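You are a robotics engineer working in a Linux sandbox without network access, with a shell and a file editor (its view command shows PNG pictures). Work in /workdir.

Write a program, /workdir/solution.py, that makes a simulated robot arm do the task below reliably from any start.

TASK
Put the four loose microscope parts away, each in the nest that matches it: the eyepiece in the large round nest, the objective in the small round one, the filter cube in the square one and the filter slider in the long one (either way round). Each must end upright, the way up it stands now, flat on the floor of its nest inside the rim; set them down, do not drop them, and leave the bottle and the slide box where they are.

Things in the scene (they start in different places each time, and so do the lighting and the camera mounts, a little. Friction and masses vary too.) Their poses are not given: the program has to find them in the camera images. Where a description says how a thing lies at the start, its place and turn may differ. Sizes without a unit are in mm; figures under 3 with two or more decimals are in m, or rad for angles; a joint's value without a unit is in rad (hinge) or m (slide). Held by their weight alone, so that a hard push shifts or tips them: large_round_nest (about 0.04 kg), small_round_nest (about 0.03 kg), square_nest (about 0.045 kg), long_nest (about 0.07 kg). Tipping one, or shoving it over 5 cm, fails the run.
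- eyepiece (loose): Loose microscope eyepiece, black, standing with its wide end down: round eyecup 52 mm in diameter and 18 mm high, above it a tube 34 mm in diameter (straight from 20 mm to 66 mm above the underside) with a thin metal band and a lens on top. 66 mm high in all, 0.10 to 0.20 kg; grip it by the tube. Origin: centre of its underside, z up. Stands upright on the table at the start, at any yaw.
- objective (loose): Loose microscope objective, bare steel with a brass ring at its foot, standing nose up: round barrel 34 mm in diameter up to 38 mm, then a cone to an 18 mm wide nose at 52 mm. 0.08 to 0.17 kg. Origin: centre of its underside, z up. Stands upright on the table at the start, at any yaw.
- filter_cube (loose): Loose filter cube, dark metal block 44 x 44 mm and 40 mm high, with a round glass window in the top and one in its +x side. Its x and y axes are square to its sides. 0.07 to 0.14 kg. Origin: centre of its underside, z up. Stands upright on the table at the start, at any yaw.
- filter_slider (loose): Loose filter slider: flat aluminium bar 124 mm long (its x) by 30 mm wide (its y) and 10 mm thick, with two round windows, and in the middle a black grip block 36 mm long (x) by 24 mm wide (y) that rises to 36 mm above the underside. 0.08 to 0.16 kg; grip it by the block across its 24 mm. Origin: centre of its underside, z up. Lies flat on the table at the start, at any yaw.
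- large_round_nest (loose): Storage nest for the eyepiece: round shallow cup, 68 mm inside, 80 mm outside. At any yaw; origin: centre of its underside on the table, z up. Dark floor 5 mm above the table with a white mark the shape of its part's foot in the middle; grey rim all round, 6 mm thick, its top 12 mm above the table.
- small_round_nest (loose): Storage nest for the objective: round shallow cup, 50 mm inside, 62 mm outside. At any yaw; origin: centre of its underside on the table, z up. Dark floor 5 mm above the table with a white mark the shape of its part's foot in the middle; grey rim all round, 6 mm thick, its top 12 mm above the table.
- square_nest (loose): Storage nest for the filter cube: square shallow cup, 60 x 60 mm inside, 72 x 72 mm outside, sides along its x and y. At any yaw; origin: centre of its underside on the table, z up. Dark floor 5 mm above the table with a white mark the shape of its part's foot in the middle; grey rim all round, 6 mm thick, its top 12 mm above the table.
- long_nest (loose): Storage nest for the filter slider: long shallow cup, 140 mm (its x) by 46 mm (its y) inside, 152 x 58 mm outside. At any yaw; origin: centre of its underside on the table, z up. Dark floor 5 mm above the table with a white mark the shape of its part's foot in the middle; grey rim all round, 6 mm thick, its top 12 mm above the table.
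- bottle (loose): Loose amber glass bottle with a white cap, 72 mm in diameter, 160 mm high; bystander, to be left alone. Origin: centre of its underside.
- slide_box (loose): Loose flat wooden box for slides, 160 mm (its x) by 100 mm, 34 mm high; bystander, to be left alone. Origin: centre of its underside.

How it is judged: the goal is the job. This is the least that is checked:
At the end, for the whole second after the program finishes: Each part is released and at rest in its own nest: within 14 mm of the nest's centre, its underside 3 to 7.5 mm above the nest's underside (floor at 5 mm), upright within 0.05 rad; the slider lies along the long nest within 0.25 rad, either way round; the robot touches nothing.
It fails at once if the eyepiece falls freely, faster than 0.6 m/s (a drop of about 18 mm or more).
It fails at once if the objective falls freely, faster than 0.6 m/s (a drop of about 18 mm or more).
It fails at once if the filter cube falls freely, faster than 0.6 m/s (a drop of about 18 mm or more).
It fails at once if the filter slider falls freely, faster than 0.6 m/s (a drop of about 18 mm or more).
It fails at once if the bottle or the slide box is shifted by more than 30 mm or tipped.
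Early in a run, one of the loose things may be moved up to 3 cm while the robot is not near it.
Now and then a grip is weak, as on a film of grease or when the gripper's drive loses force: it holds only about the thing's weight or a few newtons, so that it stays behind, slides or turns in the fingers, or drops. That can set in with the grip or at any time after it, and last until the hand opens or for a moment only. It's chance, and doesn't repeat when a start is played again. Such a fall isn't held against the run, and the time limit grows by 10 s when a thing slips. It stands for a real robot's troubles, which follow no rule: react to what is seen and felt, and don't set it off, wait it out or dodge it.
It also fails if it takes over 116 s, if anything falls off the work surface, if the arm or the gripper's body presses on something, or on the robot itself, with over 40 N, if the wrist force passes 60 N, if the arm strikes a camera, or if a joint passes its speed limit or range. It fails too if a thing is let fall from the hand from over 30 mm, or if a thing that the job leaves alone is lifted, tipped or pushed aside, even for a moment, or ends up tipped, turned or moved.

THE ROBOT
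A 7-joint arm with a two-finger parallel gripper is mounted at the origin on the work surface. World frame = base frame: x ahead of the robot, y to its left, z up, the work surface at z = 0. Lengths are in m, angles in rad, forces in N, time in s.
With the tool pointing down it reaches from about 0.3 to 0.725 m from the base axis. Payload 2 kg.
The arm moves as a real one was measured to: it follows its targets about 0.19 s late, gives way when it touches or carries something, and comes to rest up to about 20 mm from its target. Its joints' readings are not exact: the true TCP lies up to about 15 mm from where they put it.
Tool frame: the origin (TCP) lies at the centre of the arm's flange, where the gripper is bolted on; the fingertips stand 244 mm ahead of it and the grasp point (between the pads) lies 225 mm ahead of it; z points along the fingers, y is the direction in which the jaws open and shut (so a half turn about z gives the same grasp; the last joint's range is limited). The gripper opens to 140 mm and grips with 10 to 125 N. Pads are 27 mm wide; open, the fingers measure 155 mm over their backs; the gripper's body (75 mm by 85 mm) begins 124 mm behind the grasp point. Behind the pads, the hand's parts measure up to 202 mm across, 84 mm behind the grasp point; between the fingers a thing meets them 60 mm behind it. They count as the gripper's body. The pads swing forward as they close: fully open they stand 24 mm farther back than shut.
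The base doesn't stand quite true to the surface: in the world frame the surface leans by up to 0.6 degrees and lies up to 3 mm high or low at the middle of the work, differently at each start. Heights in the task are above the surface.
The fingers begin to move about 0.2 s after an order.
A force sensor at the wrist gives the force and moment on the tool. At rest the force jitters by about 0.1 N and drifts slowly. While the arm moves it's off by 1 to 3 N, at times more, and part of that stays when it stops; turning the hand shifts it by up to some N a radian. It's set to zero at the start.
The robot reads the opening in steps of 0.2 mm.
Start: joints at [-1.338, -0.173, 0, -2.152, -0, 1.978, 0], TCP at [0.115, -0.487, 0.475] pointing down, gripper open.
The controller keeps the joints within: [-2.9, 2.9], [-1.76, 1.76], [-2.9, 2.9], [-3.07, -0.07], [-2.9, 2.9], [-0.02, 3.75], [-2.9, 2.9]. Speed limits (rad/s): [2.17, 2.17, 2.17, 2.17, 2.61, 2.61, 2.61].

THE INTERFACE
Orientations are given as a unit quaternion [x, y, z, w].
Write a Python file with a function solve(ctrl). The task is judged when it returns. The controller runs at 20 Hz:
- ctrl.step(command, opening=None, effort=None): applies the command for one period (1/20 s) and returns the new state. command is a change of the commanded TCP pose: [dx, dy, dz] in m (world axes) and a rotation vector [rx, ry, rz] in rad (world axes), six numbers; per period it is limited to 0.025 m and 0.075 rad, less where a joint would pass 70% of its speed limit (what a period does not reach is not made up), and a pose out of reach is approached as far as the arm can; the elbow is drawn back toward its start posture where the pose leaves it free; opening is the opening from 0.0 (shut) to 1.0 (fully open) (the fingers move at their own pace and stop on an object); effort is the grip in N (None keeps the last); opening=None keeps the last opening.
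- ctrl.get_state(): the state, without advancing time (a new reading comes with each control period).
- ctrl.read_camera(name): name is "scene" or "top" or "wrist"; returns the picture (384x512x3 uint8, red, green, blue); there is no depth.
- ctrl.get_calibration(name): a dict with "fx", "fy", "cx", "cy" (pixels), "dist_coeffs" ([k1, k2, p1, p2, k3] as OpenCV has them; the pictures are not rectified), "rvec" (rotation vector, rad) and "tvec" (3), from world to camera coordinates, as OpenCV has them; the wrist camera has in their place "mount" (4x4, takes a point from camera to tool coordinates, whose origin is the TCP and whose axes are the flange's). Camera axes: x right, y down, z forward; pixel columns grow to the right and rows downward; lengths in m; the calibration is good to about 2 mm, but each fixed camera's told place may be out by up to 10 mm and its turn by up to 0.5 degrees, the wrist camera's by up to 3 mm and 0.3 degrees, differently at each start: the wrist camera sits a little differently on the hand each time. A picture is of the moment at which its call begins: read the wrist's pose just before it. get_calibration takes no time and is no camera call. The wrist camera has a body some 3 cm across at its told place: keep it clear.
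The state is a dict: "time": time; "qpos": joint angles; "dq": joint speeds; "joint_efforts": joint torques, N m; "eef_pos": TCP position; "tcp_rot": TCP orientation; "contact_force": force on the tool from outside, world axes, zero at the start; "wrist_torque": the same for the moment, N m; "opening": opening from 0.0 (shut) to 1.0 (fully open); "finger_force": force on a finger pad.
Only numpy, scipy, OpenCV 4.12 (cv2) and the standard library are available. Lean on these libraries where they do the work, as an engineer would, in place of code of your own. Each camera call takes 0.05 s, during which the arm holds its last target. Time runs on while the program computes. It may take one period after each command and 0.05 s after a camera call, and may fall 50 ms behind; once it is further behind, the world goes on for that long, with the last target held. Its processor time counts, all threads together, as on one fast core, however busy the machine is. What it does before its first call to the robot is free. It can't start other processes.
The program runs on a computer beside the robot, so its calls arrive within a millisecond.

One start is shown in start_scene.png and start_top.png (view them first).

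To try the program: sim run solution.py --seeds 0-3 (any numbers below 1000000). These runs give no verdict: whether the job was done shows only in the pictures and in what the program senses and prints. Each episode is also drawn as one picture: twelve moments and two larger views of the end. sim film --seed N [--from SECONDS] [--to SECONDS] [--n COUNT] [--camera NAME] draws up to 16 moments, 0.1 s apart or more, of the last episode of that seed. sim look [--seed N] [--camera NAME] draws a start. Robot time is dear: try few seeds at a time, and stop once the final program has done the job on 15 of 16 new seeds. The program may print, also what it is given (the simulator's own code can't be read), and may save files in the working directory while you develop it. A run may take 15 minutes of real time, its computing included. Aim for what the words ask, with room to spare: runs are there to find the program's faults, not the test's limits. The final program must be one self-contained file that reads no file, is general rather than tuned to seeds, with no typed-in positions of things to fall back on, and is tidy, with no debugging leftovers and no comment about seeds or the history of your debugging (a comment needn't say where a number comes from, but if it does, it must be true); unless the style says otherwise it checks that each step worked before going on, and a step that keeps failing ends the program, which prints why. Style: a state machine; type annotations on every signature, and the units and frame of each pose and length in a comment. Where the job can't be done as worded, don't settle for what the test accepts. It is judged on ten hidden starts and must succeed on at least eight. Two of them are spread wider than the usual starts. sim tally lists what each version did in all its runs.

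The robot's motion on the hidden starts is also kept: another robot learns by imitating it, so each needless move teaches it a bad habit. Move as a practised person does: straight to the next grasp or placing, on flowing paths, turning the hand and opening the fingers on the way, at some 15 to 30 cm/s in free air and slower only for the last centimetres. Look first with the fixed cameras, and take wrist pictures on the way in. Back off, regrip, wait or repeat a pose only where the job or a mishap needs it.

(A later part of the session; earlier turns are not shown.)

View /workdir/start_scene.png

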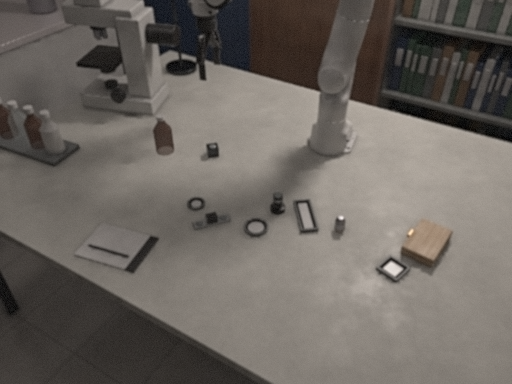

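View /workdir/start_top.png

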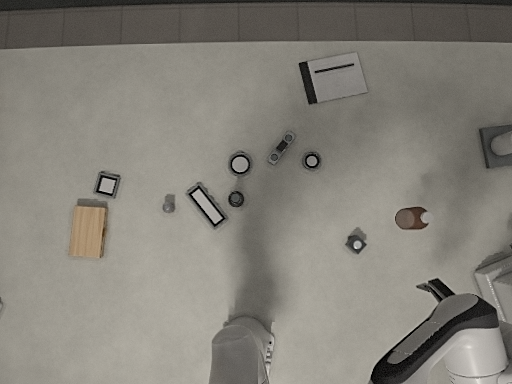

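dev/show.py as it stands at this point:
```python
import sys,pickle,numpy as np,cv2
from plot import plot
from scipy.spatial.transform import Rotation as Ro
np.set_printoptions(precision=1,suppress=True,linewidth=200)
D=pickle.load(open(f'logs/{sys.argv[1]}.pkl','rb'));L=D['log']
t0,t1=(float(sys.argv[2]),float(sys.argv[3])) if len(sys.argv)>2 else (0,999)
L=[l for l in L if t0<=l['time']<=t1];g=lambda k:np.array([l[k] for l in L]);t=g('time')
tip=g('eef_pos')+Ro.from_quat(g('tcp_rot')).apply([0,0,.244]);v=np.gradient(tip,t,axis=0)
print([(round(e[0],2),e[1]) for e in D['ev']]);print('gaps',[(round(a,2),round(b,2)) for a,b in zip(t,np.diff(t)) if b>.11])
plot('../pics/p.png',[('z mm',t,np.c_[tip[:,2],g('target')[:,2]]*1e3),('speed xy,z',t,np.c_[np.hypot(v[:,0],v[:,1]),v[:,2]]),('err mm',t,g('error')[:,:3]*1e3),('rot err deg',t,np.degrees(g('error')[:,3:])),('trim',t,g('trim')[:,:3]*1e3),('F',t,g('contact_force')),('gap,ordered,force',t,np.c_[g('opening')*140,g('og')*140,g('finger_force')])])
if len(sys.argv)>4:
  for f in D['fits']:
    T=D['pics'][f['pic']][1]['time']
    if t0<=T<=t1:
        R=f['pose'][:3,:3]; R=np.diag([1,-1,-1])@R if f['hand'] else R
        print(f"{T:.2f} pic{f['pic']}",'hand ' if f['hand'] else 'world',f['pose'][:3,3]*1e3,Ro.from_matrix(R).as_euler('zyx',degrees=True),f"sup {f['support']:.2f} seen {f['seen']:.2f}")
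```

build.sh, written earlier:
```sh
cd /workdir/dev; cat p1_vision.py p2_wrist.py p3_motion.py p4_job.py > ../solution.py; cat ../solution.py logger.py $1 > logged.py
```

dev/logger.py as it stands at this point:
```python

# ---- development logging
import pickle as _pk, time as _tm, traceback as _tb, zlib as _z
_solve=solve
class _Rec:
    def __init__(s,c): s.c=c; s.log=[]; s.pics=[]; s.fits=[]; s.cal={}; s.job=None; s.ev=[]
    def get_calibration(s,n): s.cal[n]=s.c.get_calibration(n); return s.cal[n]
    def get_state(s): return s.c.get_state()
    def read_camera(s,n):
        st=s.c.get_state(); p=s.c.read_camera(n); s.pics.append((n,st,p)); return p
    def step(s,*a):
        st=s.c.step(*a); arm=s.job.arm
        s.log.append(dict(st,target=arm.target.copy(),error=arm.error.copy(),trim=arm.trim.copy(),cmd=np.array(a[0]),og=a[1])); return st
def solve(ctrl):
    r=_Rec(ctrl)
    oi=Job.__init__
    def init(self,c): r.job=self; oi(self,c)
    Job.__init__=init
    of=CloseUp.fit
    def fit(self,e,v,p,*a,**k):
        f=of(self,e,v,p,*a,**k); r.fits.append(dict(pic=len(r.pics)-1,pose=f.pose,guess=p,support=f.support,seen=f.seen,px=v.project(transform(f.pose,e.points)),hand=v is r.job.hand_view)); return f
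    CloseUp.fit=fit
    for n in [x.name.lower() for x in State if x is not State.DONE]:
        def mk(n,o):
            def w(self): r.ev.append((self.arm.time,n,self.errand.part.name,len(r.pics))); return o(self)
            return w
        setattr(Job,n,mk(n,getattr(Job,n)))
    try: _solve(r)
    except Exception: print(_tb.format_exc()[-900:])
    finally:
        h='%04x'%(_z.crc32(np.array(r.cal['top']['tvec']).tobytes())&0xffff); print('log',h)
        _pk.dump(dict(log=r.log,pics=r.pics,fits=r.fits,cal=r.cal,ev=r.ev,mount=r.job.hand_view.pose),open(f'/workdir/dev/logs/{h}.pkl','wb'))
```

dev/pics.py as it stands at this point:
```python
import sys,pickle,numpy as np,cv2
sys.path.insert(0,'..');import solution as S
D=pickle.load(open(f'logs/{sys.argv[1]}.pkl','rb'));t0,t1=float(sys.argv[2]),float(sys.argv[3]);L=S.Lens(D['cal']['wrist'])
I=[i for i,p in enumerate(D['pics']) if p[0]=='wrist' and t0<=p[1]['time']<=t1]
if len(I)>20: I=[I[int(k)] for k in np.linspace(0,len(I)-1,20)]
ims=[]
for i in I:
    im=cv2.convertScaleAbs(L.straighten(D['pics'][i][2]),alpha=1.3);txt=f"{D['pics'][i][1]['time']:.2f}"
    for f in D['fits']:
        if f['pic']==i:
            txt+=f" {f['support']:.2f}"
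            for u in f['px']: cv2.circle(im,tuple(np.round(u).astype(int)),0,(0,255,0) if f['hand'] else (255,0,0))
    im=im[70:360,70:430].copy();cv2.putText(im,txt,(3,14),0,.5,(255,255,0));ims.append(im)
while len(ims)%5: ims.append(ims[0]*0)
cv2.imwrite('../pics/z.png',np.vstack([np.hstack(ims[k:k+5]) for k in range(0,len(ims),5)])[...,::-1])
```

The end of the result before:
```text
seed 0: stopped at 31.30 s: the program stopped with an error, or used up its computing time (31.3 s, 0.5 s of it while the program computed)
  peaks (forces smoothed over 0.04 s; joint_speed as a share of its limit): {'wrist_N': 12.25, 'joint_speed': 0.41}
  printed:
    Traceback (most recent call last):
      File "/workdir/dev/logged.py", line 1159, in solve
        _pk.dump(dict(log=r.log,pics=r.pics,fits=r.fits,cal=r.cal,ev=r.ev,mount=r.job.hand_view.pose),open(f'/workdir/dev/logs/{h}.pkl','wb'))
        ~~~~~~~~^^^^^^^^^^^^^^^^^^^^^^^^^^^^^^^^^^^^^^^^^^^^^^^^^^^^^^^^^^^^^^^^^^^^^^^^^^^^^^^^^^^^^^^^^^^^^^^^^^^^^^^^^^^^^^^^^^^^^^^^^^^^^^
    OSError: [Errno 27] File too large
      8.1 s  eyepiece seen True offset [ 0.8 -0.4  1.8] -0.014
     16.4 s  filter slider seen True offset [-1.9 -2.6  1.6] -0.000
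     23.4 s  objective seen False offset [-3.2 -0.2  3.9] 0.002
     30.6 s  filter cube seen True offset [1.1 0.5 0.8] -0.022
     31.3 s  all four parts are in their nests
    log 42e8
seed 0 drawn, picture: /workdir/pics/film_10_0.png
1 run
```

```bash
cd /workdir/dev; wc -l ../solution.py; ls -la logs; rm logs/*; sed -i "s/pics=r.pics,/pics=[(n,s,cv2.imencode('.jpg',p,[cv2.IMWRITE_JPEG_QUALITY,98])[1]) for n,s,p in r.pics],/" logger.py; sed -i "s/L.straighten(D\['pics'\]\[i\]\[2\])/L.straighten(cv2.imdecode(D['pics'][i][2],1))/" pics.py; sh build.sh; cd ..; sim run dev/logged.py --seeds 1-2
```

View /workdir/pics/film_10_0.png

```text
1127 ../solution.py
total 65544
drwxr-xr-x 2 agent agent     4096 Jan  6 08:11 .
drwxr-xr-x 3 agent agent     4096 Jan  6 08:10 ..
-rw-r--r-- 1 agent agent 67108864 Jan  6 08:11 42e8.pkl
seed 1: ran (7.62 s, 0.42 s of it while the program computed)
  peaks (forces smoothed over 0.04 s; joint_speed as a share of its limit): {'wrist_N': 4.51, 'joint_speed': 0.31}
  printed:
      6.3 s  the filter cube is slipping
    stopped: set down
    log 1910
seed 2: ran (7.05 s, 0.4 s of it while the program computed)
  peaks (forces smoothed over 0.04 s; joint_speed as a share of its limit): {'wrist_N': 4.85, 'joint_speed': 0.42}
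  printed:
      5.8 s  the eyepiece is slipping
    stopped: set down
    log 097e
seed 1 drawn, picture: /workdir/pics/film_12_1.png
seed 2 drawn, picture: /workdir/pics/film_12_2.png
2 run
```

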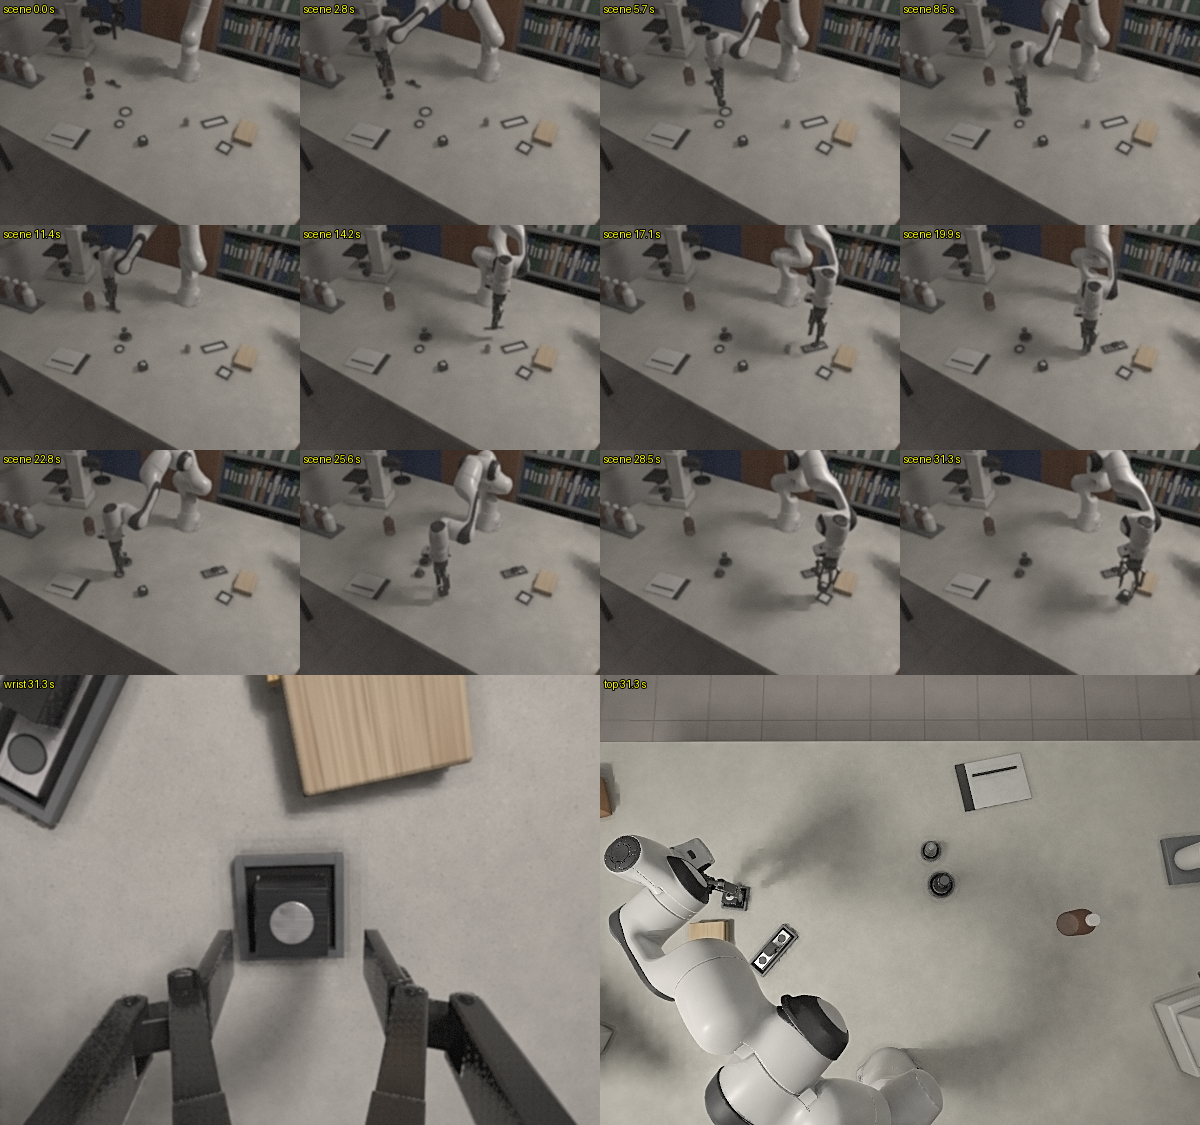

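```bash
cd /workdir/dev; python3 show.py 097e 0 99 f;python3 show.py 1910 0 99 f; python3 pics.py 097e 3 7; cp ../pics/z.png ../pics/z2.png; python3 pics.py 1910 3 7
```

View /workdir/pics/p.png

View /workdir/pics/z.png

View /workdir/pics/z2.png

```text
[(0.0, 'survey'), (0.6, 'choose'), (0.6, 'reach'), (3.3, 'grip'), (3.95, 'carry'), (5.75, 'set_down')]
gaps []
0.00 pic0 world [-78.7  -3.2  17.7] [0.1 0.  0.1] sup 0.98 seen 1.00
1.80 pic3 world [ 477.  -278.9   -7.3] [-0.   0.1 -0.6] sup 0.82 seen 1.00
2.00 pic4 world [ 477.3 -278.9   -7.1] [-0.   0.1 -0.6] sup 0.87 seen 1.00
2.20 pic5 world [ 477.2 -278.5   -6.4] [-0.   0.  -0.5] sup 0.87 seen 1.00
2.40 pic6 world [ 476.9 -278.1   -5.8] [-0.  -0.1 -0.3] sup 0.85 seen 1.00
2.60 pic7 world [ 475.9 -277.7   -4.6] [-0.  -0.2 -0.3] sup 0.86 seen 1.00
2.80 pic8 world [ 475.6 -277.5   -3.8] [-0.  -0.3 -0.4] sup 0.88 seen 1.00
3.00 pic9 world [ 475.6 -276.8   -3. ] [-0.  -0.3 -0.4] sup 0.91 seen 1.00
3.90 pic11 hand  [ -3.1   0.1 272.1] [76.9 -0.3  0.1] sup 0.91 seen 0.63
4.10 pic12 hand  [ -3.2   0.1 271.3] [76.9 -0.6  0.1] sup 0.90 seen 0.63
4.30 pic13 hand  [ -3.2   0.1 271.3] [76.9 -0.6  0.1] sup 0.89 seen 0.63
4.50 pic14 hand  [ -3.1   0.1 271.4] [76.9 -0.6  0.1] sup 0.91 seen 0.62
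4.50 pic14 world [ 556.6 -339.4   -2.5] [ 0.  0. -0.] sup 0.00 seen 0.00
4.70 pic15 hand  [ -3.1   0.1 271.2] [76.9 -0.7  0.1] sup 0.87 seen 0.62
4.70 pic15 world [ 572.5 -348.4   -3.1] [0.  0.  0.1] sup 0.80 seen 0.25
4.90 pic16 hand  [ -3.1   0.2 271.2] [76.9 -0.7  0. ] sup 0.91 seen 0.62
4.90 pic16 world [ 574.6 -357.1   -0.1] [-0.  -0.1 -0. ] sup 1.00 seen 0.28
5.10 pic17 hand  [ -3.3   0.2 271.4] [76.9 -0.5  0. ] sup 0.92 seen 0.62
5.10 pic17 world [ 567.9 -351.8    1.5] [ 0. -0.  0.] sup 0.61 seen 0.29
5.30 pic18 hand  [ -3.4   0.2 271.5] [76.9 -0.4  0. ] sup 0.92 seen 0.63
5.30 pic18 world [ 572.8 -354.5    3.4] [0. 0. 0.] sup 0.96 seen 0.29
5.50 pic19 hand  [ -6.3   0.1 269.6] [76.9  1.4  0. ] sup 0.81 seen 0.64
5.50 pic19 world [ 572.6 -355.     2.5] [-0.  0.  0.] sup 0.91 seen 0.28
5.70 pic20 hand  [ -8.8   0.1 267.7] [76.9  2.9  0. ] sup 0.75 seen 0.63
[(0.0, 'survey'), (0.62, 'choose'), (0.62, 'reach'), (3.27, 'grip'), (3.92, 'carry'), (6.32, 'set_down')]
gaps []
0.00 pic0 world [-79.7  -0.8  16.7] [-0.1  0.1 -0. ] sup 0.93 seen 1.00
1.37 pic3 world [ 492.7 -471.9    0. ] [53.  0. -0.] sup 0.00 seen 0.01
1.57 pic4 world [ 462.9 -485.    -0. ] [53.  0. -0.] sup 0.00 seen 0.01
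1.77 pic5 world [ 497.  -468.3    0. ] [53.  0. -0.] sup 0.00 seen 0.05
1.97 pic6 world [ 500.3 -472.     0. ] [53.6  0.  -0. ] sup 0.92 seen 0.42
2.17 pic7 world [ 499.6 -470.6    2.6] [54.4 -0.1 -0.1] sup 0.93 seen 1.00
2.37 pic8 world [ 499.8 -469.8    3.3] [54.4 -0.2 -0.2] sup 0.96 seen 1.00
2.57 pic9 world [ 500.3 -468.6    3.9] [54.3 -0.2 -0.3] sup 0.95 seen 1.00
2.77 pic10 world [ 500.8 -467.3    4.3] [54.5 -0.3 -0.3] sup 0.97 seen 1.00
2.97 pic11 world [ 501.  -466.7    4.2] [54.4 -0.1 -0.2] sup 0.96 seen 1.00
3.87 pic13 hand  [ -1.7  -0.1 258.4] [90.1 -0.   0.4] sup 0.88 seen 0.74
4.07 pic14 hand  [ -1.6  -0.1 258.7] [90.1  0.   0.4] sup 0.88 seen 0.74
4.27 pic15 hand  [ -1.7  -0.1 258.2] [90.1 -0.4  0.4] sup 0.90 seen 0.74
4.47 pic16 hand  [ -1.8  -0.1 258. ] [90.2 -0.5  0.4] sup 0.90 seen 0.74
4.67 pic17 hand  [ -1.7  -0.1 258.1] [90.2 -0.5  0.4] sup 0.90 seen 0.74
4.87 pic18 hand  [ -1.7  -0.1 258.3] [90.2 -0.4  0.4] sup 0.90 seen 0.74
5.07 pic19 hand  [ -1.7  -0.1 258. ] [90.3 -0.5  0.4] sup 0.91 seen 0.73
5.27 pic20 hand  [ -1.8  -0.1 257.7] [90.3 -0.7  0.3] sup 0.94 seen 0.73
5.27 pic20 world [656.2 -99.1   3.8] [ 9.2 -0.  -0.2] sup 1.00 seen 0.49
5.47 pic21 hand  [ -2.1  -0.1 257.4] [90.3 -0.5  0.3] sup 0.83 seen 0.73
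5.47 pic21 world [658.2 -97.    1.1] [ 9.4  0.  -0. ] sup 1.00 seen 0.45
5.67 pic22 hand  [ -1.8  -0.1 257.8] [90.3 -0.7  0.3] sup 0.91 seen 0.73
5.67 pic22 world [657.5 -97.2   4.3] [9.1 0.  0. ] sup 1.00 seen 0.39
5.87 pic23 hand  [ -2.   -0.1 256.6] [90.3 -1.1  0.3] sup 0.94 seen 0.73
5.87 pic23 world [657.2 -95.7   2.4] [ 8.  0. -0.] sup 0.00 seen 0.14
6.07 pic24 hand  [ -5.8  -0.2 253.2] [90.3  2.3  0.3] sup 0.86 seen 0.73
6.07 pic24 world [645.8 -97.9   2.5] [ 8.9 -0.  -0. ] sup 0.94 seen 0.26
6.27 pic25 hand  [-10.3  -0.5 247.6] [90.3  5.5  0.3] sup 0.80 seen 0.73
```

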